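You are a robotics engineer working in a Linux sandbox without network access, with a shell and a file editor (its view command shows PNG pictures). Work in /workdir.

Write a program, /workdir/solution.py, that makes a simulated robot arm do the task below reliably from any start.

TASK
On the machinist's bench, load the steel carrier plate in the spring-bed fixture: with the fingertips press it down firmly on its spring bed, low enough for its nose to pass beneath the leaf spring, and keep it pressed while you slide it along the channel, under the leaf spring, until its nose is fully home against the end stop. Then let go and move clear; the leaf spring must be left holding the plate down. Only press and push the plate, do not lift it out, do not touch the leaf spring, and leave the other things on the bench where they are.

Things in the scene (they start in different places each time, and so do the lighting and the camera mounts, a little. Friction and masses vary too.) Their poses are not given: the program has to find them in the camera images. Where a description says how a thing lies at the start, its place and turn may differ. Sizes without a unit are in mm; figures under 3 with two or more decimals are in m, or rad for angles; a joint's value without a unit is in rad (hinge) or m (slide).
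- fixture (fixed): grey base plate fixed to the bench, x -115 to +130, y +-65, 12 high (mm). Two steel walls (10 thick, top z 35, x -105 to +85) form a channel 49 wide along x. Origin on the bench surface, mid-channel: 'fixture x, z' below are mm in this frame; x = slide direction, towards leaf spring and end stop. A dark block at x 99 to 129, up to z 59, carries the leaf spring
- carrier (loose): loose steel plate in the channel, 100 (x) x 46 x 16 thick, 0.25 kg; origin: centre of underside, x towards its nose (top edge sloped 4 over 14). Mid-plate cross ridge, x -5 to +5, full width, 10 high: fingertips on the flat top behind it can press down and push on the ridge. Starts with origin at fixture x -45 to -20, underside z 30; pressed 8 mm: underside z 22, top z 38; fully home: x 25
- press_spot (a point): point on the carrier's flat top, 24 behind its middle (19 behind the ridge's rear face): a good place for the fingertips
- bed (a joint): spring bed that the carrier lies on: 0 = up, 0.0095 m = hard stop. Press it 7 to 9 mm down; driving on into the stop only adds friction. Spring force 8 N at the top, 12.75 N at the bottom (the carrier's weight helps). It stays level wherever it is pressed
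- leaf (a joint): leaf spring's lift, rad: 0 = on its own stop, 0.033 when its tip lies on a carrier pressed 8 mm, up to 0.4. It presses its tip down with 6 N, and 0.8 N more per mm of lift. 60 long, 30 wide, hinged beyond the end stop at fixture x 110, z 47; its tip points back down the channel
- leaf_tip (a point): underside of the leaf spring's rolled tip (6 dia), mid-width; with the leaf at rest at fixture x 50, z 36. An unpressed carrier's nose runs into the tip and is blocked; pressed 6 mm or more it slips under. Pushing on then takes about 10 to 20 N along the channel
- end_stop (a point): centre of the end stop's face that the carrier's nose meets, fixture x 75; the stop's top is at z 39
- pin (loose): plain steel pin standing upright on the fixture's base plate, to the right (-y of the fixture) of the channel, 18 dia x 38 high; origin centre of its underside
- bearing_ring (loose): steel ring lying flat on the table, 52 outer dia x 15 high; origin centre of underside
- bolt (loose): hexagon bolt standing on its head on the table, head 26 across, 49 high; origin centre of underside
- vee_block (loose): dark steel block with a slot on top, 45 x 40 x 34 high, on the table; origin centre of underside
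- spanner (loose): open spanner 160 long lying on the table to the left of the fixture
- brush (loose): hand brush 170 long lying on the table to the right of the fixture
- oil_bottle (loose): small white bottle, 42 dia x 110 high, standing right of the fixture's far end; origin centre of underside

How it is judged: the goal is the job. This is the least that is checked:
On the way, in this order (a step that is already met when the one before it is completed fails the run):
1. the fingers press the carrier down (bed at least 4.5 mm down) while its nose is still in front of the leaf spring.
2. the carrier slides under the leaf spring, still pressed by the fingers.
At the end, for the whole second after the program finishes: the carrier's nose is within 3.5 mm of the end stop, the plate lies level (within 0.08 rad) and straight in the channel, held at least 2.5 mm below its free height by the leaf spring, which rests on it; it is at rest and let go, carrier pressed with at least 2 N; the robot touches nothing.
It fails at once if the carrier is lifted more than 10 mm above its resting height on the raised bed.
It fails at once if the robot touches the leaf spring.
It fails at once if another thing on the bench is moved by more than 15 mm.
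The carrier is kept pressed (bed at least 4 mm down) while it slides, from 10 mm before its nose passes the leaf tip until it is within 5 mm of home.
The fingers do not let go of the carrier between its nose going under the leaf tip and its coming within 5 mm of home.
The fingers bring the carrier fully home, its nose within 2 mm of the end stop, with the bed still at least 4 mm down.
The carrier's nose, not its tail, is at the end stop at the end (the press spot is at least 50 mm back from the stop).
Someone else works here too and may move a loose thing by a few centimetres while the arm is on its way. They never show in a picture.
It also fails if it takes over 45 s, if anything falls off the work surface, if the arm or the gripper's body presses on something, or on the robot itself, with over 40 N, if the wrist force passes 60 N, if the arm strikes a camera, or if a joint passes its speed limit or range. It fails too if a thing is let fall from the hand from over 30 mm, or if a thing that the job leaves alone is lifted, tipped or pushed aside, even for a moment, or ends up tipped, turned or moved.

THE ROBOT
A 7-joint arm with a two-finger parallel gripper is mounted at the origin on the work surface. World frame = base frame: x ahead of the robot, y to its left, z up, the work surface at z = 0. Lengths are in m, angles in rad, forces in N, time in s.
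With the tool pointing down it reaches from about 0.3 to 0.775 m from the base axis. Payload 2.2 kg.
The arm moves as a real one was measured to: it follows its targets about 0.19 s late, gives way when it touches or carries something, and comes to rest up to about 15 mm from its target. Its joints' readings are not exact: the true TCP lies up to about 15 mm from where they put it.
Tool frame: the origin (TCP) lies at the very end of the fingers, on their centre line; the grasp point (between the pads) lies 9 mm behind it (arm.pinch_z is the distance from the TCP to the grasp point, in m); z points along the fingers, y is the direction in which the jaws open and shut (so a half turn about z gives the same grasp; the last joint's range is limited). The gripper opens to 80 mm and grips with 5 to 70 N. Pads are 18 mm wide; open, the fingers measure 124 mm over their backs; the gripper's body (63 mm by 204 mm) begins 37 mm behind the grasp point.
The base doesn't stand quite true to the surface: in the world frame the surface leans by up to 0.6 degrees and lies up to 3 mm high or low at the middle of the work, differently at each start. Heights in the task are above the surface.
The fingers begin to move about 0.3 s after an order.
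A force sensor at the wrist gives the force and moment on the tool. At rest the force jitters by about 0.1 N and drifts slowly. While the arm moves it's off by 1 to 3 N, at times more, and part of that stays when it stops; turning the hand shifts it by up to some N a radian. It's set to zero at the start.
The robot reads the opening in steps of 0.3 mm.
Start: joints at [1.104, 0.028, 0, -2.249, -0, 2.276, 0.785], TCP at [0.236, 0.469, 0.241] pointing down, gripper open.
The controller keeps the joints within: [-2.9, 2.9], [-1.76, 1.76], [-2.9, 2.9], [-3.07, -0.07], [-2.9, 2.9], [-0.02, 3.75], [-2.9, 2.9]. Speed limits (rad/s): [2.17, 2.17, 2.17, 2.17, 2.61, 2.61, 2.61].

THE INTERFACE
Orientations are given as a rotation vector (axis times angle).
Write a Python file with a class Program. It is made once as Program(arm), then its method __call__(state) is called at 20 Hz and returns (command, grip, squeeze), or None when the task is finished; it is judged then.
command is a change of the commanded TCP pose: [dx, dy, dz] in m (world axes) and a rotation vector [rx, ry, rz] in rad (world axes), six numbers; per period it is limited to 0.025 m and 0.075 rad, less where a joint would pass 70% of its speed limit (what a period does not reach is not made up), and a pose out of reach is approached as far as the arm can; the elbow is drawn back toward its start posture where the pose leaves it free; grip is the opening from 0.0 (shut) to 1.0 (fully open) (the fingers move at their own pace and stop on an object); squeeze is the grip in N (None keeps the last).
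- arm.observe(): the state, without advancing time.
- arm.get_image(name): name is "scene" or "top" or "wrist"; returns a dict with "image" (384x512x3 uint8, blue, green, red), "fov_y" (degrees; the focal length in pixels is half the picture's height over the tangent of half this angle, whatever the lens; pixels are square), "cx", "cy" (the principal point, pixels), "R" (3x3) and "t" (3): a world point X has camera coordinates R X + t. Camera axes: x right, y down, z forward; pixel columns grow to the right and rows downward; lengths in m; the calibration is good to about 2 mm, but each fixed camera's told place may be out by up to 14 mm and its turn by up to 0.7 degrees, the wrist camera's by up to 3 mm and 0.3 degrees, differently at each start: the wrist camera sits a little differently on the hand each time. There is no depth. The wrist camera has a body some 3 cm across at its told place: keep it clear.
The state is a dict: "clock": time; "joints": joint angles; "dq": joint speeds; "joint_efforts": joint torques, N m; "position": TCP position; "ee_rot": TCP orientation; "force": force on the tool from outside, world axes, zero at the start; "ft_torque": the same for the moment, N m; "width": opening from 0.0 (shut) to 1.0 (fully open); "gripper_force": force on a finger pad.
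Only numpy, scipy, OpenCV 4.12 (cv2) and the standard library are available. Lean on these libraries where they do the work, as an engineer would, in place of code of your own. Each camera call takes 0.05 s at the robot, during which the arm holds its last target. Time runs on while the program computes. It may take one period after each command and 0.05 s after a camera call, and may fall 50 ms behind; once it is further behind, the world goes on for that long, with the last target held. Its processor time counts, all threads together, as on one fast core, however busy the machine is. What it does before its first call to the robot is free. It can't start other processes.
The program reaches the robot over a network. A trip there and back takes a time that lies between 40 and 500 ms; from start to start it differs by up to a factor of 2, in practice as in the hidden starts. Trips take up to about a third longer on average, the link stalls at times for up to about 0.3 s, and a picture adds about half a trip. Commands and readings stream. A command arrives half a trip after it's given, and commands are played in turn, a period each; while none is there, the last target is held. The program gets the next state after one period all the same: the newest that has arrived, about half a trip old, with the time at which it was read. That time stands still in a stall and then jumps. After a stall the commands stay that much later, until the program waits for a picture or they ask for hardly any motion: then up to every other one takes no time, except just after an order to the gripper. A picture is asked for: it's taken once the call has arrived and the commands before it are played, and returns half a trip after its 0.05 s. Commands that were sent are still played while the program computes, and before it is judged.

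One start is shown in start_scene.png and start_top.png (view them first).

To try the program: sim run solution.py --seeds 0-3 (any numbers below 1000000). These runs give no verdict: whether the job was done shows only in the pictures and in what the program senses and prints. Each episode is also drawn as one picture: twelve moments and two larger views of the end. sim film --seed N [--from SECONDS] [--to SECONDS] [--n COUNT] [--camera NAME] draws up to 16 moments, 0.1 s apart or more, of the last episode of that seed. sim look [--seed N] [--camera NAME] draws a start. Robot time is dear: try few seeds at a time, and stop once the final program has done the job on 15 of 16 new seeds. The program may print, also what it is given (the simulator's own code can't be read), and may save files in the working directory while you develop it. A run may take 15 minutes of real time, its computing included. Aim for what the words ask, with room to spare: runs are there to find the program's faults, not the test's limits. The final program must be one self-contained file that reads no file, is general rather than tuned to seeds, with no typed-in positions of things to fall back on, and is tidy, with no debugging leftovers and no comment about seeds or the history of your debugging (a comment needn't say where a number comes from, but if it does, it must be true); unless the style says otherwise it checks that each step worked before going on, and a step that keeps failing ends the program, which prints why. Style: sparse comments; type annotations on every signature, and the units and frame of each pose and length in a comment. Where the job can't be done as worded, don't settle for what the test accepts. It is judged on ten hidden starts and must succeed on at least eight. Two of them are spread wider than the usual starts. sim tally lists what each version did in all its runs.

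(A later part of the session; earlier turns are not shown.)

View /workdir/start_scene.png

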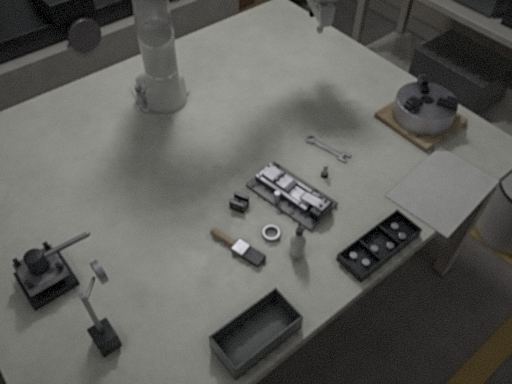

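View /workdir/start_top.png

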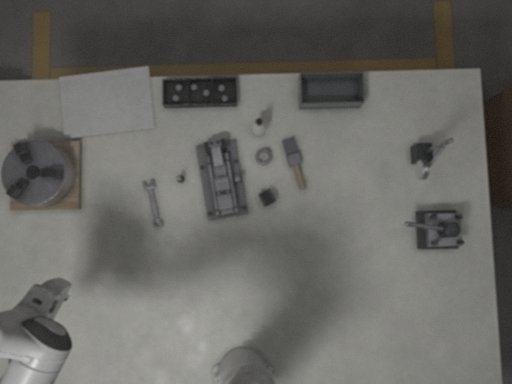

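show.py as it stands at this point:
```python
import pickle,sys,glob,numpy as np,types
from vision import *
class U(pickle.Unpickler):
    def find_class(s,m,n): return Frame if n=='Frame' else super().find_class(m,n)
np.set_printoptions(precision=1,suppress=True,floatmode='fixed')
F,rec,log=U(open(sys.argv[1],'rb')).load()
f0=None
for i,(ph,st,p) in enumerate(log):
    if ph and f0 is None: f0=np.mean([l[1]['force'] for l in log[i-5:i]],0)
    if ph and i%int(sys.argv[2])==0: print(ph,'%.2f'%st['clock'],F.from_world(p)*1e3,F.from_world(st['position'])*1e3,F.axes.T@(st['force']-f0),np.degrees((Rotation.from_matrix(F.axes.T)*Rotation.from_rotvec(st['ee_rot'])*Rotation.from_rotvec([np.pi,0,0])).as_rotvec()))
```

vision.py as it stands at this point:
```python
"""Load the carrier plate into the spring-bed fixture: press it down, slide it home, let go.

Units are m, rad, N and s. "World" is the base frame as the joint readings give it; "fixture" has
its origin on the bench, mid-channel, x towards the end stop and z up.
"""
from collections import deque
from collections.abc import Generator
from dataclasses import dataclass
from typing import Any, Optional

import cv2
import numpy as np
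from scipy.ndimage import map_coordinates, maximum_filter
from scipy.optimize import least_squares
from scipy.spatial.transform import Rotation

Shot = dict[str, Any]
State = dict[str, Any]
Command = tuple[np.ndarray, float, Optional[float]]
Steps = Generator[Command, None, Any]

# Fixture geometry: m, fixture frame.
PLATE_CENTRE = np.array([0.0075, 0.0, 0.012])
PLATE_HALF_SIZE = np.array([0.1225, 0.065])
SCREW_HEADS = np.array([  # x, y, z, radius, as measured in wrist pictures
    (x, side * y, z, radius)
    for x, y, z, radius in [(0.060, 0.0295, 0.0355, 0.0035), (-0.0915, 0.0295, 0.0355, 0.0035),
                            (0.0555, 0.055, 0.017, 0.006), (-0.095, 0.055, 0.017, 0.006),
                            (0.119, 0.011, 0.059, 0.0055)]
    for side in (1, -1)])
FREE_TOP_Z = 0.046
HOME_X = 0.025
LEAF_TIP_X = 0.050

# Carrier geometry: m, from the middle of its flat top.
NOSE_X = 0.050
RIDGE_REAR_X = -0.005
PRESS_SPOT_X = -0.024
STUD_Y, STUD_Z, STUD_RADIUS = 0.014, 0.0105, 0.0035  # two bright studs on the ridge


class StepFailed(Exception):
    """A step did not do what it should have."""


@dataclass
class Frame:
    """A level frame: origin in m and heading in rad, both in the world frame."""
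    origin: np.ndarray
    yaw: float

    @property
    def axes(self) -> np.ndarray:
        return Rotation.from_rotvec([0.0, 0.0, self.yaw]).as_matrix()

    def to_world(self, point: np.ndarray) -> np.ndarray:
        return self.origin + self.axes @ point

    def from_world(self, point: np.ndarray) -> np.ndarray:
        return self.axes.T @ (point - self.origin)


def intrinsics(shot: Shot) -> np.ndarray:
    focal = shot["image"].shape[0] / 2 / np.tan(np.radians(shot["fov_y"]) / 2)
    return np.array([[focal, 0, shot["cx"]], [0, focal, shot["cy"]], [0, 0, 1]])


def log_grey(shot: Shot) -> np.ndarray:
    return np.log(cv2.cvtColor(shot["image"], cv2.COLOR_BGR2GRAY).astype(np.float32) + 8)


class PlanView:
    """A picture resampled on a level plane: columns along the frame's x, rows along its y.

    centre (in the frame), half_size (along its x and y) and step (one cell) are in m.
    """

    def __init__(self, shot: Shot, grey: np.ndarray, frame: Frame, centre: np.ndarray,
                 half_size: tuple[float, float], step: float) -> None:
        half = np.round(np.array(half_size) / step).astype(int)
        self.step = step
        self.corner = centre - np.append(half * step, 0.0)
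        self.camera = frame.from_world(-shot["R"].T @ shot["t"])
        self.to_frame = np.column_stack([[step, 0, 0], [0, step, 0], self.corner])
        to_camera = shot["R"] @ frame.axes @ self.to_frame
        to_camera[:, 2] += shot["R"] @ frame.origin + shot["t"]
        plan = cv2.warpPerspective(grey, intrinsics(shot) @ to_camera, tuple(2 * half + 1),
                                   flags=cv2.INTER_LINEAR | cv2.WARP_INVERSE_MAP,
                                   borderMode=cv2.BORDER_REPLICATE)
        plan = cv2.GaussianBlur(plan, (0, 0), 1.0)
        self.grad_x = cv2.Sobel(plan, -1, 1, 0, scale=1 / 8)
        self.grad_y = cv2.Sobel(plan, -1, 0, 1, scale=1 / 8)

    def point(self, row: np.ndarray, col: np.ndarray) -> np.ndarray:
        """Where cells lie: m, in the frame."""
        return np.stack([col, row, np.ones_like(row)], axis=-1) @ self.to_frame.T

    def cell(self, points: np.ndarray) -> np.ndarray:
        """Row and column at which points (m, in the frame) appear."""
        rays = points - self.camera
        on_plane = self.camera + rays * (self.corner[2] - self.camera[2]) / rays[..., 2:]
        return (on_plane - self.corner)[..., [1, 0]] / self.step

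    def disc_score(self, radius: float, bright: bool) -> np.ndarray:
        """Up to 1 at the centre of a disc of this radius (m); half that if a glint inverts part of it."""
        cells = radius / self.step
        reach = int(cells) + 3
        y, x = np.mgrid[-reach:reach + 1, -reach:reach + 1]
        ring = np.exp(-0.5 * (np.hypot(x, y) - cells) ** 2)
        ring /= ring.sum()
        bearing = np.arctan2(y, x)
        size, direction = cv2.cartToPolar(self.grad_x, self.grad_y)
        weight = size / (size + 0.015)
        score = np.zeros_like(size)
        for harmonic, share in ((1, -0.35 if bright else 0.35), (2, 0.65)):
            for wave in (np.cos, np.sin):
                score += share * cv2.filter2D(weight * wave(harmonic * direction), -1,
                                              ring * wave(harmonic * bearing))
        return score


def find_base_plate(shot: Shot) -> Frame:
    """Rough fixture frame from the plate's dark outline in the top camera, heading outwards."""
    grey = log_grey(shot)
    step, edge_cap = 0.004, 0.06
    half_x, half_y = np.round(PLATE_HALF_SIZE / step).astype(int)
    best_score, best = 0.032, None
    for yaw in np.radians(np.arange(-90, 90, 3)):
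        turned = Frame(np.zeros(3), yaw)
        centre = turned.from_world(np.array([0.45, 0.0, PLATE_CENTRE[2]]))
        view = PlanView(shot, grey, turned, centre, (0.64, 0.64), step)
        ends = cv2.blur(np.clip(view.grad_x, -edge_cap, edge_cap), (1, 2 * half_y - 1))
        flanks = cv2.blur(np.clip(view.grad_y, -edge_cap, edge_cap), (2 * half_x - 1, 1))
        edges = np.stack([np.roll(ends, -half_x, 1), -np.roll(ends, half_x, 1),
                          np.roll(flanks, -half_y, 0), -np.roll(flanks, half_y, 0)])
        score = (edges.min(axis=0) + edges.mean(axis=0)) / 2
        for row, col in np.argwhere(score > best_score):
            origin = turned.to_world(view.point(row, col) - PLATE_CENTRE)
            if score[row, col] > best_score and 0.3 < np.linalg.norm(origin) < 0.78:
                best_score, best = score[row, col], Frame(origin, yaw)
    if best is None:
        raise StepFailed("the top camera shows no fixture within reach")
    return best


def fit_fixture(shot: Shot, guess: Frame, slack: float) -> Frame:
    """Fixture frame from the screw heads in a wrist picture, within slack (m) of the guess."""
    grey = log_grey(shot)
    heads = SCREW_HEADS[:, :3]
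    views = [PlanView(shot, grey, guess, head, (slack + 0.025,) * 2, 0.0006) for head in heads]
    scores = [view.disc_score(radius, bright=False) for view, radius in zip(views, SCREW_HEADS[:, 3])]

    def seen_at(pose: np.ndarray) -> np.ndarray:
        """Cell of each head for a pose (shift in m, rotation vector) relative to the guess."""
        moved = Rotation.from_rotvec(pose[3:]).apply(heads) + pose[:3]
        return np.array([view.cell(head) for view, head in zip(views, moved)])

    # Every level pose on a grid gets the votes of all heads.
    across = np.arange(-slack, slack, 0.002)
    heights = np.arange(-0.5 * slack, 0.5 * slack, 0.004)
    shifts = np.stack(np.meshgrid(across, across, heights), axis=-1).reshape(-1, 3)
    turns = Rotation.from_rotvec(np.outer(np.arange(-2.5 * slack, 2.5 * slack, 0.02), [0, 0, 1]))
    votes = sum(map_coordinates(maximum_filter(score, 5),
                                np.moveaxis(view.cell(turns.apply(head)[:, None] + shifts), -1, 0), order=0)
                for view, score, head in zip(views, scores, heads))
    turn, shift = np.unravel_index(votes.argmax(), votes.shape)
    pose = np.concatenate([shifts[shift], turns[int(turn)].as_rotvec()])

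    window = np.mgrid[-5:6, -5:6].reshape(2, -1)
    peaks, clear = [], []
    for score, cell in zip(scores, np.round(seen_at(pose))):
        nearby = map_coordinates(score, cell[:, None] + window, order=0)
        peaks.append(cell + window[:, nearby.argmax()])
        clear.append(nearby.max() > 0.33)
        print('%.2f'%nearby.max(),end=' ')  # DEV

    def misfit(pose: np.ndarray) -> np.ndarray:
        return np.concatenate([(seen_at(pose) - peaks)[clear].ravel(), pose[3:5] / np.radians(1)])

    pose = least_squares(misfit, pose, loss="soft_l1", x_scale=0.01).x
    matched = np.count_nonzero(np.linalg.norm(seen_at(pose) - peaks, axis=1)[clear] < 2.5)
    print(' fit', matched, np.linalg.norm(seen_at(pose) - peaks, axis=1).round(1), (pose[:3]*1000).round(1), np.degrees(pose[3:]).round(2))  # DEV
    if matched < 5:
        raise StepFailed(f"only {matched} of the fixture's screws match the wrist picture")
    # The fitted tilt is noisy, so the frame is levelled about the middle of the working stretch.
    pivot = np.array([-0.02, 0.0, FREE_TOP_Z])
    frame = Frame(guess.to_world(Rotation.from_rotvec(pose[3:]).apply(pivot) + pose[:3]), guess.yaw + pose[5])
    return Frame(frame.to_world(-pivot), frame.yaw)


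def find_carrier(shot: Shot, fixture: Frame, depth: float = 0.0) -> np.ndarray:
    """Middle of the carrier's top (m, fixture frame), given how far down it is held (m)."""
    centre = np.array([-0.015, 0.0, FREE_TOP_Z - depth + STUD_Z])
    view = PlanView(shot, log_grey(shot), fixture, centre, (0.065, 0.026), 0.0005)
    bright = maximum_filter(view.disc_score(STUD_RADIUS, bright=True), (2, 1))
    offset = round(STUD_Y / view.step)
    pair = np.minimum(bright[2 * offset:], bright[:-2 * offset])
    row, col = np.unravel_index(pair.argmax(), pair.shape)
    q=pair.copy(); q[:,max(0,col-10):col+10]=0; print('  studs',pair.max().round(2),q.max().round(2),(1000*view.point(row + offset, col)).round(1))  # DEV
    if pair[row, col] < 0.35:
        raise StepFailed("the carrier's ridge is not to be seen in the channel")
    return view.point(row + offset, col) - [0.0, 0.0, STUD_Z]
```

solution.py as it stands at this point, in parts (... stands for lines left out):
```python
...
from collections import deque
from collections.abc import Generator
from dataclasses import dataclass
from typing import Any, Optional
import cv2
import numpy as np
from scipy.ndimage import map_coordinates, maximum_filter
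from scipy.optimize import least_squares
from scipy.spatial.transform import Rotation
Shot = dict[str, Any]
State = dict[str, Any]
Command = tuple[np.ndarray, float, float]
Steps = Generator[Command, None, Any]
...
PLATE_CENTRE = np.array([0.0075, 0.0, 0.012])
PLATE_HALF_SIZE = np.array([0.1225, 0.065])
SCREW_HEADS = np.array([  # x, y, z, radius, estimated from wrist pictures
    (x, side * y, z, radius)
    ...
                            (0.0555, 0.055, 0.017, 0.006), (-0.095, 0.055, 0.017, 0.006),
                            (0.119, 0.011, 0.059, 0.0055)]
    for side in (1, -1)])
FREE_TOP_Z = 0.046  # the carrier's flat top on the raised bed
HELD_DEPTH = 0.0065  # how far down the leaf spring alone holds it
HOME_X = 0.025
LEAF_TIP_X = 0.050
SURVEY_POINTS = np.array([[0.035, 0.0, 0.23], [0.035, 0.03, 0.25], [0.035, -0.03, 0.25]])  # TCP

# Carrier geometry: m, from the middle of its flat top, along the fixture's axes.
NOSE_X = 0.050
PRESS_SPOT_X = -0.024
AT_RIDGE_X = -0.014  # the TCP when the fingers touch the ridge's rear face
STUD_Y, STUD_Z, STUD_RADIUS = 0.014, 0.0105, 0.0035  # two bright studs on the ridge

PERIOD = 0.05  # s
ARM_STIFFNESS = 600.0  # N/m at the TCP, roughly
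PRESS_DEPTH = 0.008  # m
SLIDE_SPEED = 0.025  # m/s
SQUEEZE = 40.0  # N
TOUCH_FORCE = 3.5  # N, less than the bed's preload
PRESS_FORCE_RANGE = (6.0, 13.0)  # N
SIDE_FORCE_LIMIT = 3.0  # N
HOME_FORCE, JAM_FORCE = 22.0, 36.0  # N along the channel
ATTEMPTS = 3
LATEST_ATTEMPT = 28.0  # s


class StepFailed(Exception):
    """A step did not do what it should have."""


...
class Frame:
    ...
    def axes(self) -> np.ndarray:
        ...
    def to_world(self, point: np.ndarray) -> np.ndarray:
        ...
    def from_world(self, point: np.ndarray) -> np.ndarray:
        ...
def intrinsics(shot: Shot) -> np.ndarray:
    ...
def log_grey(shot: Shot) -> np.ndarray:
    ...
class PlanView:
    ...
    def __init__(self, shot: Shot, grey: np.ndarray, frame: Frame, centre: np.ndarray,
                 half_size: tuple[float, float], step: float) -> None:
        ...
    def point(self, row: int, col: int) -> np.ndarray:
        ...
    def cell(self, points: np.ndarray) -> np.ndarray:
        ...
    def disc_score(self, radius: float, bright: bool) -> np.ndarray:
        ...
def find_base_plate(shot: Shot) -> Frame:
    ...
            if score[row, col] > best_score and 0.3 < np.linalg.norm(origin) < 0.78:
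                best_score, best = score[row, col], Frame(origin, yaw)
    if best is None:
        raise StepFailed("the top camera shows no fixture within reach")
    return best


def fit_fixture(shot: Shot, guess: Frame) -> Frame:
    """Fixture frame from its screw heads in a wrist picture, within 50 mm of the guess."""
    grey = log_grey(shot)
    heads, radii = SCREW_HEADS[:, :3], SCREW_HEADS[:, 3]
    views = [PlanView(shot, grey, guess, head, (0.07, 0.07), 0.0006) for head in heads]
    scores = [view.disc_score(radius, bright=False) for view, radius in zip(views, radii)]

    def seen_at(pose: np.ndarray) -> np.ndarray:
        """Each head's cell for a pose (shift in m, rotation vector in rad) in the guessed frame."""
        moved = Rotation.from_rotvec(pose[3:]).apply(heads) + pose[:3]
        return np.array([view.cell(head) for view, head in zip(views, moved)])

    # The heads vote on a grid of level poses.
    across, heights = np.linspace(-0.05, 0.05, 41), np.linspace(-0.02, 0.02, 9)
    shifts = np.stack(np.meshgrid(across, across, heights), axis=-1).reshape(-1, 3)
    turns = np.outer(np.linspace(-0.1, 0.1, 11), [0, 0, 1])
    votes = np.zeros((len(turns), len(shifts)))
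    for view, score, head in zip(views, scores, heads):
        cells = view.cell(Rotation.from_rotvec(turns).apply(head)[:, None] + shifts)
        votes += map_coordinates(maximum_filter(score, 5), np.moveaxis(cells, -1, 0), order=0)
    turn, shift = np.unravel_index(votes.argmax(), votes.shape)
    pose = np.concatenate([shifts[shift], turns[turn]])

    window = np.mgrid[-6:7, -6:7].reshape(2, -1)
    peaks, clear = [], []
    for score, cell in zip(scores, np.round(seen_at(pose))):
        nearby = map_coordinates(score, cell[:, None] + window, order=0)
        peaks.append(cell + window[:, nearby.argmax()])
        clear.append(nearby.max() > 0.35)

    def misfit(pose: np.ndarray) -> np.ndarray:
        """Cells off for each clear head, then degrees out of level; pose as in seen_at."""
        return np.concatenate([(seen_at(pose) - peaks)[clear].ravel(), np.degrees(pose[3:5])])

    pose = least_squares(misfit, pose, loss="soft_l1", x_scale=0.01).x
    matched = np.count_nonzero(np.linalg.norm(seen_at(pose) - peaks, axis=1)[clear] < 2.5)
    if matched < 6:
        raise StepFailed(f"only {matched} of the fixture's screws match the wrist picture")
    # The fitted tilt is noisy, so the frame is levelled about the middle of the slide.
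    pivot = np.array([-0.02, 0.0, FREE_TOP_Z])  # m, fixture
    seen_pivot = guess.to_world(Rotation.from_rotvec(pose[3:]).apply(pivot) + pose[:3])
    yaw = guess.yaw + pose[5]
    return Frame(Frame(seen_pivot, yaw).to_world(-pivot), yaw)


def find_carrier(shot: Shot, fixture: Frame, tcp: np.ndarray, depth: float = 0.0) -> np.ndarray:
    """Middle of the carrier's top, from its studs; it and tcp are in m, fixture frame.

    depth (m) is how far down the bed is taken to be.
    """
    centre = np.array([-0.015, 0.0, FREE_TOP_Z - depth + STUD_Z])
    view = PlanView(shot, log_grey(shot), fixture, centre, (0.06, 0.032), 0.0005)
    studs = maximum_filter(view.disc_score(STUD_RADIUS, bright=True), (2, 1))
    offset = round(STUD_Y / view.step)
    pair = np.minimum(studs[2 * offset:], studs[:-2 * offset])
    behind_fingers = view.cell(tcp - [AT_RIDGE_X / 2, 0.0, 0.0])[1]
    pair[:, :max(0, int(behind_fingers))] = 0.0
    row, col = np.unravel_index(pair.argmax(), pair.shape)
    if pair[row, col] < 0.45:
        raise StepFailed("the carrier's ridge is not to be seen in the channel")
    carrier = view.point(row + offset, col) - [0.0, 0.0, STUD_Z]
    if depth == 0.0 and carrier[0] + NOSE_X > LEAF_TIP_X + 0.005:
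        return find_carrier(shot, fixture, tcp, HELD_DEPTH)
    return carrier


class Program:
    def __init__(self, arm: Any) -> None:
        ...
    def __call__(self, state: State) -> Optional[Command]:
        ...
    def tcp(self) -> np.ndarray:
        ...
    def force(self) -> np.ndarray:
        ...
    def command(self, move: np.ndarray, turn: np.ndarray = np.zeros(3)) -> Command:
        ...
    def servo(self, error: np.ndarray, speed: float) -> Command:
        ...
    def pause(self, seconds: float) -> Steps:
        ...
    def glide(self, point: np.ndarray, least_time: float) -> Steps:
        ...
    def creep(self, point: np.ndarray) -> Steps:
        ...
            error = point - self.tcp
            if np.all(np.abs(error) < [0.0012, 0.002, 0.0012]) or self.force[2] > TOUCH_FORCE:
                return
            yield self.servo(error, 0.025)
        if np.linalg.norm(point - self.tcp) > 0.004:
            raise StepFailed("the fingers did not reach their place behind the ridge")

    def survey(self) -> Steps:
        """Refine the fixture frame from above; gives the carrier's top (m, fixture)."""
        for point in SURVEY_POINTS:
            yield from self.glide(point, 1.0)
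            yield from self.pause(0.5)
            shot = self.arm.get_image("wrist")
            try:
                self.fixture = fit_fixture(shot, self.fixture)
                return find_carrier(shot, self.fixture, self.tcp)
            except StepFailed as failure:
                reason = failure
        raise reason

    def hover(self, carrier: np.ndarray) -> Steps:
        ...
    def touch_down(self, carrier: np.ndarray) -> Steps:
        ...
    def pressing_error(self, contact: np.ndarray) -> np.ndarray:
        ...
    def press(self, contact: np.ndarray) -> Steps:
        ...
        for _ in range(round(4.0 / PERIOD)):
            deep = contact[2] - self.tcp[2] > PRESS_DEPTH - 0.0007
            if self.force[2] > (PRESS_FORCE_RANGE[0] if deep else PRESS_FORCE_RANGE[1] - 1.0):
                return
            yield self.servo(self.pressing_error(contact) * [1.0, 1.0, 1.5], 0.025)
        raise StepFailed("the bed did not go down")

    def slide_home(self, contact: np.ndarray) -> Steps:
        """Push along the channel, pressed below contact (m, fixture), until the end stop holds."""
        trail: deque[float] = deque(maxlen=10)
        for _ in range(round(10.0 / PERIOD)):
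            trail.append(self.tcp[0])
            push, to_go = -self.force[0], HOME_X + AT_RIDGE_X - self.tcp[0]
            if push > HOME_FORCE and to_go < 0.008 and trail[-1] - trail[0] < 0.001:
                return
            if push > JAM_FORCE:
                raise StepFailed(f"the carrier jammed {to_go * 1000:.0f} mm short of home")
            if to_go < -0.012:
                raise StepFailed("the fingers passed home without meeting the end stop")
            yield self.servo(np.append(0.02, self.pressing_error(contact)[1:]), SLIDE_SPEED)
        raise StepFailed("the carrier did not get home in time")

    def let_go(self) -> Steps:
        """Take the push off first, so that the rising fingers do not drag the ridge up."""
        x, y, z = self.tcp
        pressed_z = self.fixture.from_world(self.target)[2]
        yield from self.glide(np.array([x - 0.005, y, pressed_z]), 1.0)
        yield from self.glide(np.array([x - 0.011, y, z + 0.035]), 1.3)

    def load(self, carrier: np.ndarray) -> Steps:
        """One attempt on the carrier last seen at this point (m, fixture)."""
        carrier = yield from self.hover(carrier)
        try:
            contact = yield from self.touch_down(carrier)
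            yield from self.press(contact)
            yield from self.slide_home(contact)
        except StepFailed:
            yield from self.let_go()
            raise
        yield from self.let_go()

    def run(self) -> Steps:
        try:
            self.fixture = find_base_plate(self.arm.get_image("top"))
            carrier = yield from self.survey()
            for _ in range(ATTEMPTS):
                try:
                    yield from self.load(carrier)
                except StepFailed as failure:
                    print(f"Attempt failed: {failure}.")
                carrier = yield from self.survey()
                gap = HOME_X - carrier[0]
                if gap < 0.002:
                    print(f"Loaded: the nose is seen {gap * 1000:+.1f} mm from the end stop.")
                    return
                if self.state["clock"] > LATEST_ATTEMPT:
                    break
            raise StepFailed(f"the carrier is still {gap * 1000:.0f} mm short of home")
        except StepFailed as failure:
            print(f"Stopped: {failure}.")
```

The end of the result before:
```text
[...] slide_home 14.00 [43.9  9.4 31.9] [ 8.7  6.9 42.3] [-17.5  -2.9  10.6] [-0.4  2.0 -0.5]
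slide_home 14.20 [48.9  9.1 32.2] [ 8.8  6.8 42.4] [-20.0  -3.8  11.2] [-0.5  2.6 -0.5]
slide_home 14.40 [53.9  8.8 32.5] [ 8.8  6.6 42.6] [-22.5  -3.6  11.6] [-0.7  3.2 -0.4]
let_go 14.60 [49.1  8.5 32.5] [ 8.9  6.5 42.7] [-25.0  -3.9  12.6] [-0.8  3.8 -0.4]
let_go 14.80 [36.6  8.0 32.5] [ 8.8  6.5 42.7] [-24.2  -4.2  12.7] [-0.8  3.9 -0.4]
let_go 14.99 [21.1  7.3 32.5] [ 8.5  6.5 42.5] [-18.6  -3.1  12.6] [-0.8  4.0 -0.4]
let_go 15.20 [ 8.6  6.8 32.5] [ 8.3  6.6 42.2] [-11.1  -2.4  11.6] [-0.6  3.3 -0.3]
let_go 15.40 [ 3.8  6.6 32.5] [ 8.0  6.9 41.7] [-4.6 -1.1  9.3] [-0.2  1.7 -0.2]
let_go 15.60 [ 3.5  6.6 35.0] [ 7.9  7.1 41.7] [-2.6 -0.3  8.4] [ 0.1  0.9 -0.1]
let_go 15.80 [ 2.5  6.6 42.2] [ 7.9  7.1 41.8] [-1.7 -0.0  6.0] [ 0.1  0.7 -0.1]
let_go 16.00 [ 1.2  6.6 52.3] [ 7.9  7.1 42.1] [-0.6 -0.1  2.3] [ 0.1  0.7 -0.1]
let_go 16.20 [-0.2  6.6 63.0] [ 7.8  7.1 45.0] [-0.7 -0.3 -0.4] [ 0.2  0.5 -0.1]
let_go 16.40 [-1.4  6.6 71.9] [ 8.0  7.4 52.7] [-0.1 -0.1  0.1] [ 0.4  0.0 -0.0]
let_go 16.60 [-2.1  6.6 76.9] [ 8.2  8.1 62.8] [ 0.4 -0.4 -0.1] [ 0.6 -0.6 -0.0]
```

```bash
cd /workdir; python3 - <<'E'
s=open('solution.py').read()
def rep(a,b):
    global s
    assert s.count(a)==1,a
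    s=s.replace(a,b)
rep('''SURVEY_POINTS = np.array([[0.035, 0.0, 0.23], [0.035, 0.03, 0.25], [0.035, -0.03, 0.25]])  # TCP
''','''
# Where the TCP goes for wrist pictures, tried in turn: m, fixture frame.
HIGH_VIEWS = np.array([[0.035, 0.0, 0.23], [0.035, 0.03, 0.25], [0.035, -0.03, 0.25]])
CLOSE_VIEWS = np.array([[-0.025, 0.0, 0.15], [-0.015, 0.02, 0.17], HIGH_VIEWS[0]])
''')
rep('def fit_fixture(shot: Shot, guess: Frame) -> Frame:','def fit_fixture(shot: Shot, guess: Frame, slack: float) -> Frame:')
rep('within 50 mm of the guess','within slack (m) of the guess')
rep('(0.07, 0.07), 0.0006','(slack + 0.02,) * 2, 0.0006')
rep('across, heights = np.linspace(-0.05, 0.05, 41), np.linspace(-0.02, 0.02, 9)','across, heights = np.arange(-slack, slack, 0.0025), np.linspace(-0.02, 0.02, 9)')
rep('def survey(self) -> Steps:','def survey(self, views: np.ndarray, slack: float) -> Steps:')
rep('''"""Refine the fixture frame from above; gives the carrier's top (m, fixture)."""
        for point in SURVEY_POINTS:''','''"""Refit the fixture within slack (m) from views; gives the carrier (both m, fixture)."""
        for point in views:''')
rep('fit_fixture(shot, self.fixture)','fit_fixture(shot, self.fixture, slack)')
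rep('''            carrier = yield from self.survey()
            for''','''            yield from self.survey(HIGH_VIEWS, 0.05)
            carrier = yield from self.survey(CLOSE_VIEWS, 0.02)
            for''')
rep('self.survey()','self.survey(CLOSE_VIEWS, 0.02)')
rep('x - 0.005, y','x - 0.007, y'); rep('x - 0.011, y','x - 0.016, y')
rep('LATEST_ATTEMPT = 28.0','LATEST_ATTEMPT = 27.0')
open('solution.py','w').write(s)
E
cat > summ.py <<'E'
import pickle,sys,glob,numpy as np
import solution as S
from solution import *
class U(pickle.Unpickler):
    def find_class(s,m,n): return Frame if n=='Frame' else super().find_class(m,n)
for f in sys.argv[1:]:
    F,rec,log=U(open(f,'rb')).load()
    ph=np.array([l[0] for l in log]); P=np.array([F.from_world(l[1]['position']) for l in log])*1e3
    i0=np.argmax(ph!=''); Fo=np.array([l[1]['force'] for l in log]); Fo=(Fo-Fo[i0-3:i0].mean(0))@F.axes
    c=P[np.argmax(ph=='press')]; sl=ph=='slide_home'; d=c[2]-P[sl,2]; x=P[sl,0]; home=x[-1]; pre=x<home-28; mv=x<home-2
    print(f[7:-4],'contact',c.round(1),'home %.1f'%home,'depth before leaf %.1f-%.1f, after %.1f-%.1f'%(d[pre].min(),d[pre].max(),d[~pre].min(),d[~pre].max()),
      'Fz %.1f-%.1f'%(Fo[sl,2].min(),Fo[sl,2].max()),'push %.1f'%(-Fo[sl,0][mv].min()),'|Fy| %.1f'%abs(Fo[sl,1]).max(),'release Fz min %.1f Fx max %.1f'%(Fo[ph=='let_go',2].min(),Fo[ph=='let_go',0].max()),'pics',len(rec))
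E
mkdir -p old; mv data/r_* old; cat solution.py devtail.py > dev.py; sim run dev.py --seeds 6-9; python3 summ.py data/r_*
```

```text
seed 6: ran (21.72 s, 1.42 s of it while the program computed)
  peaks (forces smoothed over 0.04 s; joint_speed as a share of its limit): {'wrist_N': 27.92, 'joint_speed': 0.21}
  printed:
    Loaded: the nose is seen -0.0 mm from the end stop.
    20436637
seed 7: ran (23.99 s, 1.52 s of it while the program computed)
  peaks (forces smoothed over 0.04 s; joint_speed as a share of its limit): {'wrist_N': 30.18, 'joint_speed': 0.23}
  printed:
    Loaded: the nose is seen +0.5 mm from the end stop.
    20436390
seed 8: ran (20.82 s, 1.44 s of it while the program computed)
  peaks (forces smoothed over 0.04 s; joint_speed as a share of its limit): {'wrist_N': 29.12, 'joint_speed': 0.18}
  printed:
    Loaded: the nose is seen +0.5 mm from the end stop.
    20436714
seed 9: ran (24.27 s, 1.56 s of it while the program computed)
  peaks (forces smoothed over 0.04 s; joint_speed as a share of its limit): {'wrist_N': 27.47, 'joint_speed': 0.2}
  printed:
    Loaded: the nose is seen +0.5 mm from the end stop.
    20436735
seed 6 drawn, picture: /workdir/pics/film_13_6.png
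seed 7 drawn, picture: /workdir/pics/film_13_7.png
seed 8 drawn, picture: /workdir/pics/film_13_8.png
seed 9 drawn, picture: /workdir/pics/film_13_9.png
4 run
20436390 contact [-51.3   4.   46. ] home 10.5 depth before leaf 7.6-8.6, after 7.8-9.0 Fz 7.8-16.9 push 8.0 |Fy| 3.4 release Fz min -0.9 Fx max 0.7 pics 6
20436637 contact [-34.8   3.6  46.7] home 10.6 depth before leaf 7.0-7.7, after 7.8-9.2 Fz 6.3-12.7 push 6.6 |Fy| 1.6 release Fz min -0.7 Fx max 1.3 pics 5
20436714 contact [-37.9   4.1  46.7] home 10.9 depth before leaf 7.1-7.8, after 7.8-9.0 Fz 7.0-13.4 push 8.1 |Fy| 2.0 release Fz min -0.3 Fx max 1.0 pics 5
20436735 contact [-39.7   3.9  47.7] home 12.0 depth before leaf 7.1-7.9, after 8.0-9.6 Fz 5.7-14.0 push 6.1 |Fy| 1.1 release Fz min -0.4 Fx max 0.9 pics 6
```

View /workdir/pics/film_13_7.png

```bash
cd /workdir; cat > vchk.py <<'E'
import pickle,sys,numpy as np
src=open('solution.py').read()
src=src.replace("    if matched < 6:","    print('   fit',matched,np.round([s[tuple(p.astype(int))] for s,p in zip(scores,peaks)],2),np.linalg.norm(seen_at(pose) - peaks, axis=1).round(1),np.degrees(pose[3:]).round(1))\n    if matched < 6:")
src=src.replace("    if pair[row, col] < 0.45","    q=pair.copy(); q[:,max(0,col-10):col+10]=0; print('   studs %.2f next %.2f'%(pair.max(),q.max()),(1e3*view.point(row+offset,col)).round(1))\n    if pair[row, col] < 0.45")
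exec(src)
np.set_printoptions(suppress=True,linewidth=200)
class U(pickle.Unpickler):
    def find_class(s,m,n): return Frame if n=='Frame' else super().find_class(m,n)
for f in sys.argv[1:]:
    _,rec,log=U(open(f,'rb')).load(); F=find_base_plate(rec[0][1]); print(f)
    for i,(n,sh,st) in enumerate(rec[1:]):
        z=F.from_world(st['position'])[2]; print(' z %.3f'%z)
        try:
            if z>.11: F=fit_fixture(sh,F,.05 if i==0 else .02)
            find_carrier(sh,F,F.from_world(st['position']))
        except StepFailed as e: print('   FAIL',e)
E
python3 vchk.py data/r_*
```

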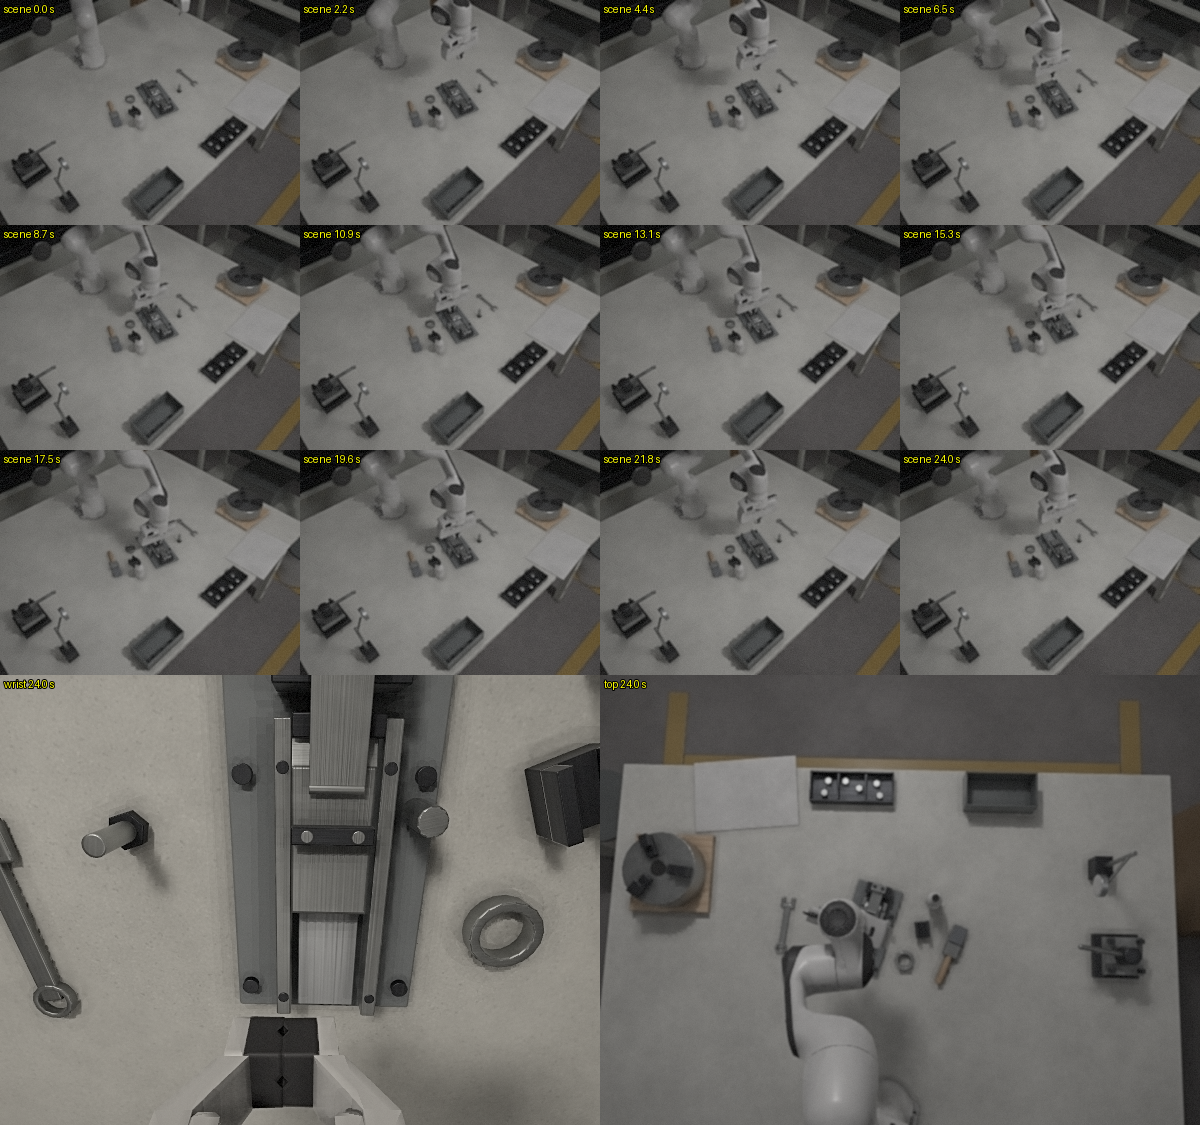

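```text
data/r_20436390.pkl
 z 0.230
   fit 10 [0.73 0.78 0.76 0.71 0.56 0.68 0.56 0.62 0.78 0.78] [1.3 0.5 1.1 0.5 1.3 0.9 1.5 1.3 1.  0.9] [-0.2 -1.  -0.1]
   studs 0.85 next 0.26 [-37.5   0.5  56.5]
 z 0.151
   fit 8 [0.77 0.75 0.77 0.75 0.53 0.65 0.55 0.61 0.05 0.05] [0.3 0.4 1.9 1.3 1.  2.4 0.7 0.8 6.4 3. ] [-0.2 -0.9  0.4]
   studs 0.83 next 0.26 [-37.5   0.   56.5]
 z 0.073
   studs 0.78 next 0.22 [-39.    4.   56.5]
 z 0.146
   fit 5 [0.82 0.71 0.81 0.8  0.57 0.56 0.55 0.61 0.04 0.04] [1.  1.  3.  3.  1.  1.  2.8 1.  5.  6. ] [ 0. -0.  0.]
   FAIL only 5 of the fixture's screws match the wrist picture
 z 0.164
   fit 8 [0.81 0.74 0.84 0.8  0.57 0.55 0.59 0.61 0.07 0.01] [0.2 1.1 0.6 1.1 0.6 0.2 0.  1.  8.7 7.9] [-0.4 -0.2 -0.1]
   studs 0.86 next 0.30 [26.   2.  56.5]
   studs 0.88 next 0.30 [24.5  1.5 50. ]
data/r_20436637.pkl
 z 0.230
   fit 8 [0.85 0.82 0.6  0.66 0.73 0.73 0.4  0.4  0.87 0.87] [0.1 0.6 2.9 2.1 0.6 0.7 4.8 1.2 0.3 0.3] [-1.1 -1.4 -0.7]
   studs 0.81 next 0.25 [-21.    0.5  56.5]
 z 0.151
   fit 8 [0.85 0.8  0.65 0.61 0.76 0.63 0.49 0.41 0.16 0.06] [0.8 0.2 1.9 2.1 0.6 0.5 2.4 1.8 8.1 6.4] [-0.7 -1.   0.3]
   studs 0.79 next 0.27 [-21.    0.5  56.5]
 z 0.074
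   studs 0.69 next 0.29 [-22.    3.5  56.5]
 z 0.146
   fit 6 [0.86 0.79 0.63 0.63 0.78 0.61 0.46 0.43 0.01 0.03] [1.4 1.4 1.4 1.  1.4 1.  5.4 3.2 6.  6.1] [-0. -0. -0.]
   studs 0.77 next 0.21 [26.5  1.5 56.5]
   studs 0.82 next 0.22 [25.  2. 50.]
data/r_20436714.pkl
 z 0.231
   fit 10 [0.83 0.84 0.89 0.8  0.62 0.69 0.58 0.51 0.85 0.85] [0.4 0.6 2.1 2.1 0.7 0.2 1.2 1.3 0.7 0.5] [-0.5 -1.3  1.9]
   studs 0.85 next 0.29 [-24.    0.   56.5]
 z 0.151
   fit 8 [0.74 0.83 0.8  0.76 0.55 0.63 0.54 0.45 0.09 0.06] [0.7 0.2 1.2 1.  0.6 0.5 0.9 2.2 5.3 5.2] [ 0.4 -0.6  0.3]
   studs 0.83 next 0.32 [-24.    0.5  56.5]
 z 0.074
   studs 0.82 next 0.29 [-25.    4.   56.5]
 z 0.146
   fit 6 [0.76 0.82 0.88 0.78 0.56 0.67 0.55 0.47 0.06 0.02] [1.  0.  2.2 1.  1.4 0.  5.1 4.1 6.  1.4] [-0. -0. -0.]
   studs 0.85 next 0.33 [26.   1.5 56.5]
   studs 0.86 next 0.31 [24.5  1.5 50. ]
data/r_20436735.pkl
 z 0.229
   fit 8 [0.77 0.8  0.21 0.56 0.46 0.4  0.53 0.43 0.78 0.75] [1.  0.3 3.1 0.5 0.5 2.8 0.6 1.8 1.3 0.4] [-0.1 -0.7  1.5]
   studs 0.75 next 0.31 [-26.5   1.   56.5]
 z 0.147
   fit 7 [0.71 0.78 0.77 0.81 0.54 0.49 0.57 0.44 0.1  0.01] [1.2 0.2 1.3 0.7 2.9 0.4 0.7 0.6 5.2 4.8] [-2.9  0.3 -0.2]
   studs 0.85 next 0.34 [-28.    0.5  56.5]
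 z 0.074
   studs 0.80 next 0.21 [-27.    4.   56.5]
 z 0.146
   fit 5 [0.76 0.78 0.82 0.85 0.49 0.49 0.53 0.47 0.07 0.04] [1.  1.4 1.4 2.2 6.  3.  1.4 5.7 5.8 4.5] [0. 0. 0.]
   FAIL only 5 of the fixture's screws match the wrist picture
 z 0.165
   fit 7 [0.8  0.79 0.81 0.83 0.58 0.46 0.54 0.45 0.09 0.24] [1.7 0.8 0.9 1.6 5.4 2.1 1.7 0.6 4.  9.5] [-1.4  0.6 -0.1]
   studs 0.82 next 0.20 [26.   3.  56.5]
   studs 0.85 next 0.19 [24.5  2.  50. ]
```

```bash
cd /workdir; python3 - <<'E'
s=open('solution.py').read()
a='''    pose = least_squares(misfit, pose, loss="soft_l1", x_scale=0.01).x
'''
assert a in s
s=s.replace(a,'''    pose += least_squares(lambda change: misfit(pose + change), np.zeros(6), loss="soft_l1", x_scale=0.01).x
''').replace('''    def misfit(pose: np.ndarray) -> np.ndarray:
        """Cells off for each clear head, then degrees out of level; pose as in seen_at."""
        return np.concatenate([(seen_at(pose) - peaks)[clear].ravel(), np.degrees(pose[3:5])])

    pose += least_squares(lambda change: misfit(pose + change), np.zeros(6), loss="soft_l1", x_scale=0.01).x
''','''    def misfit(change: np.ndarray) -> np.ndarray:
        """Cells off for each clear head, then degrees out of level, after this change of pose."""
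        return np.concatenate([(seen_at(pose + change) - peaks)[clear].ravel(), np.degrees(change[3:5])])

    pose = pose + least_squares(misfit, np.zeros(6), loss="soft_l1", x_scale=0.01).x
''')
open('solution.py','w').write(s)
E
python3 vchk.py data/r_* | grep -E "fit|FAIL"; mv data/r_* old
cat > inj1.py <<'E'
_Q=Program
class Program(_Q):
    n=0
    def slide_home(s,contact):
        s.n+=1
        for c in super().slide_home(contact):
            if s.n==1 and s.tcp[0]>-0.012: raise StepFailed('INJECTED abort at the leaf')
            yield c
E
cat > inj2.py <<'E'
_Q=Program
class Program(_Q):
    n=0
    def hover(s,carrier):
        s.n+=1
        return (yield from super().hover(carrier+[.028*(s.n==1),0,0]))
E
cat solution.py devtail.py inj1.py > d1.py; cat solution.py devtail.py inj2.py > d2.py; sim run d1.py --seeds 10; sim run d2.py --seeds 11; python3 vchk.py data/r_*; python3 show.py $(ls -tr data/r_* | head -1) 6
```

```text
   fit 10 [0.73 0.78 0.76 0.71 0.56 0.68 0.56 0.62 0.78 0.78] [1.3 0.5 1.1 0.5 1.3 0.9 1.5 1.3 1.  0.9] [-0.2 -1.  -0.1]
   fit 8 [0.77 0.75 0.77 0.75 0.53 0.65 0.55 0.61 0.05 0.05] [0.3 0.4 1.9 1.3 1.  2.4 0.7 0.8 6.4 3. ] [-0.2 -0.9  0.4]
   fit 8 [0.82 0.71 0.81 0.8  0.57 0.56 0.55 0.61 0.04 0.04] [0.8 1.1 0.9 1.  0.5 0.4 0.9 0.8 5.2 6.2] [-0.4 -0.1  0. ]
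   fit 8 [0.8  0.75 0.84 0.8  0.57 0.56 0.58 0.61 0.06 0.01] [0.4 0.9 0.2 0.8 1.1 0.6 0.5 1.1 4.5 9.6] [-0.5 -0.3 -0.1]
   fit 8 [0.85 0.82 0.6  0.66 0.73 0.73 0.4  0.4  0.87 0.87] [0.1 0.6 2.9 2.1 0.6 0.7 4.8 1.2 0.3 0.3] [-1.1 -1.4 -0.7]
   fit 8 [0.85 0.8  0.65 0.61 0.76 0.63 0.49 0.41 0.16 0.06] [0.8 0.2 1.9 2.1 0.6 0.5 2.4 1.8 8.1 6.4] [-0.7 -1.   0.3]
   fit 7 [0.86 0.79 0.63 0.63 0.78 0.61 0.46 0.43 0.01 0.03] [1.1 0.8 1.9 2.6 0.6 0.7 2.1 1.6 5.  5.2] [-0.6 -0.9 -0.2]
   fit 10 [0.83 0.84 0.89 0.8  0.62 0.69 0.58 0.51 0.85 0.85] [0.4 0.6 2.1 2.1 0.7 0.2 1.2 1.3 0.7 0.5] [-0.5 -1.3  1.9]
   fit 8 [0.74 0.83 0.8  0.76 0.55 0.63 0.54 0.45 0.09 0.06] [0.7 0.2 1.2 1.  0.6 0.5 0.9 2.2 5.3 5.2] [ 0.4 -0.6  0.3]
   fit 8 [0.76 0.82 0.88 0.78 0.56 0.67 0.55 0.47 0.06 0.02] [0.1 0.1 1.2 1.6 0.3 0.7 1.6 1.2 5.5 2.3] [-0.3 -1.4 -0. ]
   fit 8 [0.77 0.8  0.21 0.56 0.46 0.4  0.53 0.43 0.78 0.75] [1.  0.3 3.1 0.5 0.5 2.8 0.6 1.8 1.3 0.4] [-0.1 -0.7  1.5]
   fit 7 [0.71 0.78 0.77 0.81 0.54 0.49 0.57 0.44 0.1  0.01] [1.2 0.2 1.3 0.7 2.9 0.4 0.7 0.6 5.2 4.8] [-2.9  0.3 -0.2]
   fit 7 [0.76 0.78 0.82 0.85 0.49 0.49 0.53 0.47 0.07 0.04] [2.6 0.4 1.1 1.  2.  0.8 1.3 0.8 6.9 3.9] [-1.4  1.5 -0.1]
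   fit 7 [0.79 0.8  0.8  0.84 0.52 0.48 0.54 0.45 0.09 0.11] [ 0.4  1.8  1.1  0.5  0.4  5.5  0.2  1.8  4.5 10.4] [-0.7  1.7  0.3]
seed 10: ran (27.52 s, 1.68 s of it while the program computed)
  peaks (forces smoothed over 0.04 s; joint_speed as a share of its limit): {'wrist_N': 8.74, 'joint_speed': 0.23}
  printed:
    Attempt failed: the carrier's ridge is not to be seen in the channel.
    Attempt failed: the carrier's ridge is not to be seen in the channel.
    Attempt failed: INJECTED abort at the leaf.
    Stopped: the carrier is still 20 mm short of home.
    20515969
seed 10 drawn, picture: /workdir/pics/film_14_10.png
1 run
seed 11: ran (24.49 s, 1.26 s of it while the program computed)
  peaks (forces smoothed over 0.04 s; joint_speed as a share of its limit): {'wrist_N': 29.05, 'joint_speed': 0.22}
  printed:
    Loaded: the nose is seen +1.0 mm from the end stop.
    20545559
seed 11 drawn, picture: /workdir/pics/film_15_11.png
1 run
data/r_20515969.pkl
 z 0.229
   fit 9 [0.71 0.71 0.36 0.68 0.64 0.44 0.42 0.54 0.78 0.8 ] [0.6 0.5 2.1 2.7 1.  1.8 1.9 1.4 0.2 0.5] [-0.8 -1.4  1.5]
   studs 0.76 next 0.30 [-33.5   0.5  56.5]
 z 0.147
   fit 7 [0.77 0.75 0.35 0.7  0.59 0.42 0.46 0.5  0.14 0.05] [0.6 0.5 0.8 0.7 0.6 2.6 2.1 1.4 6.5 9. ] [-2.9 -0.4  0.3]
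   studs 0.59 next 0.27 [-33.    0.   56.5]
 z 0.074
   studs 0.43 next 0.30 [-33.5   3.5  56.5]
   FAIL the carrier's ridge is not to be seen in the channel
 z 0.147
   fit 7 [0.75 0.68 0.32 0.67 0.61 0.42 0.46 0.51 0.04 0.06] [0.9 1.  2.  1.  0.1 1.9 1.1 2.  6.7 9. ] [-2.9 -0.5  0. ]
   studs 0.63 next 0.26 [-33.    0.   56.5]
 z 0.074
   studs 0.41 next 0.29 [-34.    3.5  56.5]
   FAIL the carrier's ridge is not to be seen in the channel
 z 0.147
   fit 8 [0.79 0.7  0.38 0.71 0.64 0.39 0.44 0.49 0.07 0.03] [0.1 1.3 0.6 0.8 0.3 1.9 1.2 2.1 7.1 7. ] [-2.6 -0.5 -0. ]
   studs 0.65 next 0.27 [-33.5   0.   56.5]
 z 0.074
   studs 0.45 next 0.29 [-33.5   3.5  56.5]
 z 0.147
   fit 6 [0.78 0.66 0.33 0.73 0.63 0.4  0.44 0.51 0.03 0.08] [0.7 0.3 3.3 3.9 1.1 1.9 0.6 0.9 9.6 5.8] [-0.7 -1.5  0.1]
   studs 0.69 next 0.30 [ 7.   2.  56.5]
   studs 0.72 next 0.31 [ 5.  2. 50.]
data/r_20545559.pkl
 z 0.229
   fit 9 [0.72 0.79 0.64 0.75 0.51 0.42 0.48 0.48 0.84 0.86] [0.9 0.9 1.  2.7 0.7 0.9 1.5 1.8 0.5 0.6] [-0.3 -2.3  0.5]
   studs 0.79 next 0.32 [-42.    0.   56.5]
 z 0.150
   fit 6 [0.82 0.77 0.69 0.71 0.53 0.51 0.49 0.5  0.15 0.01] [0.3 1.1 1.5 4.1 0.8 0.4 2.  3.7 6.  6.5] [ 0.3 -2.5  0.2]
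   studs 0.84 next 0.27 [-42.5   0.5  56.5]
 z 0.074
   studs 0.67 next 0.23 [-44.    3.5  56.5]
 z 0.068
   studs 0.80 next 0.24 [-43.5   5.   56.5]
 z 0.146
   fit 7 [0.82 0.77 0.85 0.78 0.59 0.48 0.53 0.48 0.07 0.01] [0.5 1.4 1.6 1.3 1.3 0.6 0.1 3.2 5.8 9.1] [-0.7 -0.5  0.1]
   studs 0.85 next 0.25 [25.5  1.5 56.5]
   studs 0.86 next 0.27 [24.   1.5 50. ]
touch_down 16.24 [-57.8   3.1  64.5] [-57.1   0.0  73.7] [ 0.1 -0.1  0.3] [0.2 0.8 0.5]
touch_down 16.54 [-57.7   3.9  57.0] [-57.7   2.1  67.9] [-0.3  0.2  0.2] [0.2 0.8 0.5]
touch_down 16.84 [-57.0   4.6  51.7] [-58.8   2.3  59.7] [-0.3  0.0  0.3] [0.2 0.8 0.5]
touch_down 17.14 [-55.8   5.1  50.2] [-59.6   2.6  54.5] [-0.3 -0.0  0.1] [0.2 0.9 0.5]
touch_down 17.44 [-54.4   5.5  49.4] [-59.7   2.9  53.4] [-0.2 -0.2  0.2] [0.2 0.8 0.5]
touch_down 17.74 [-53.4   5.7  48.8] [-59.1   3.1  52.9] [-0.2 -0.1  0.2] [0.2 0.8 0.5]
touch_down 18.04 [-47.1   5.8  47.8] [-57.7   3.4  52.3] [-0.3 -0.2  0.1] [0.2 0.8 0.5]
touch_down 18.34 [-43.2   5.2  47.3] [-51.4   4.5  51.9] [-0.1  0.1  0.2] [0.3 0.4 0.5]
touch_down 18.64 [-42.1   4.2  47.6] [-47.3   5.2  50.4] [-0.3 -0.2 -0.4] [0.3 0.3 0.5]
touch_down 18.94 [-41.8   3.5  43.2] [-46.0   4.5  50.3] [-0.5 -0.1  0.4] [0.3 0.2 0.4]
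press 19.23 [-41.7   3.4  37.1] [-45.9   4.2  49.3] [-1.6  0.2  3.8] [0.3 0.3 0.4]
press 19.54 [-41.6   3.4  30.9] [-45.9   4.1  47.6] [-1.6  0.3  5.4] [0.2 0.4 0.4]
press 19.84 [-41.6   3.5  28.6] [-45.9   4.1  43.9] [-2.2  0.8  7.0] [0.2 0.5 0.4]
press 20.14 [-41.5   3.5  27.1] [-46.0   4.2  42.9] [-2.4  1.0  7.2] [0.2 0.5 0.4]
press 20.44 [-41.5   3.5  26.3] [-46.0   4.2  42.1] [-2.7  0.8  7.9] [0.2 0.5 0.4]
slide_home 20.74 [-35.2   3.5  26.1] [-45.6   4.2  41.8] [-2.4 -0.2  8.1] [0.2 0.5 0.4]
slide_home 21.04 [-27.7   3.5  25.5] [-38.9   4.1  42.1] [-2.1 -0.2  7.7] [0.3 0.0 0.3]
slide_home 21.34 [-20.2   3.4  25.4] [-30.4   4.4  41.5] [-2.3 -0.1  8.3] [ 0.3 -0.5  0.2]
slide_home 21.64 [-12.7   3.1  25.4] [-21.8   4.6  41.3] [-2.8 -0.2  8.3] [ 0.4 -1.0  0.1]
slide_home 21.94 [-5.2  2.9 25.5] [-13.9   4.5  41.2] [-2.3 -0.2  8.0] [ 0.4 -1.3  0.0]
let_go 22.24 [-5.0  3.1 25.4] [-7.1  4.4 41.0] [-2.4 -0.2  8.2] [ 0.4 -1.3 -0.1]
let_go 22.54 [-11.8   3.8  25.4] [-5.9  4.4 40.6] [-2.2 -0.2  8.4] [ 0.4 -1.3 -0.1]
let_go 22.84 [-17.6   4.4  25.4] [-6.1  4.4 40.5] [ 0.0 -0.0  8.3] [ 0.4 -1.3 -0.0]
let_go 23.14 [-18.7   4.5  27.1] [-6.2  4.4 40.4] [ 1.7 -0.0  8.6] [ 0.4 -1.3  0.0]
let_go 23.44 [-20.8   4.5  39.0] [-6.1  4.4 40.6] [1.1 0.0 8.1] [ 0.4 -1.3  0.0]
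let_go 23.74 [-24.0   4.5  56.9] [-8.8  4.6 41.9] [1.4 0.1 1.0] [ 0.4 -1.2  0.1]
let_go 24.04 [-26.6   4.5  71.8] [-16.1   4.8  50.4] [-0.2 -0.4 -0.3] [ 0.4 -0.8  0.2]
```

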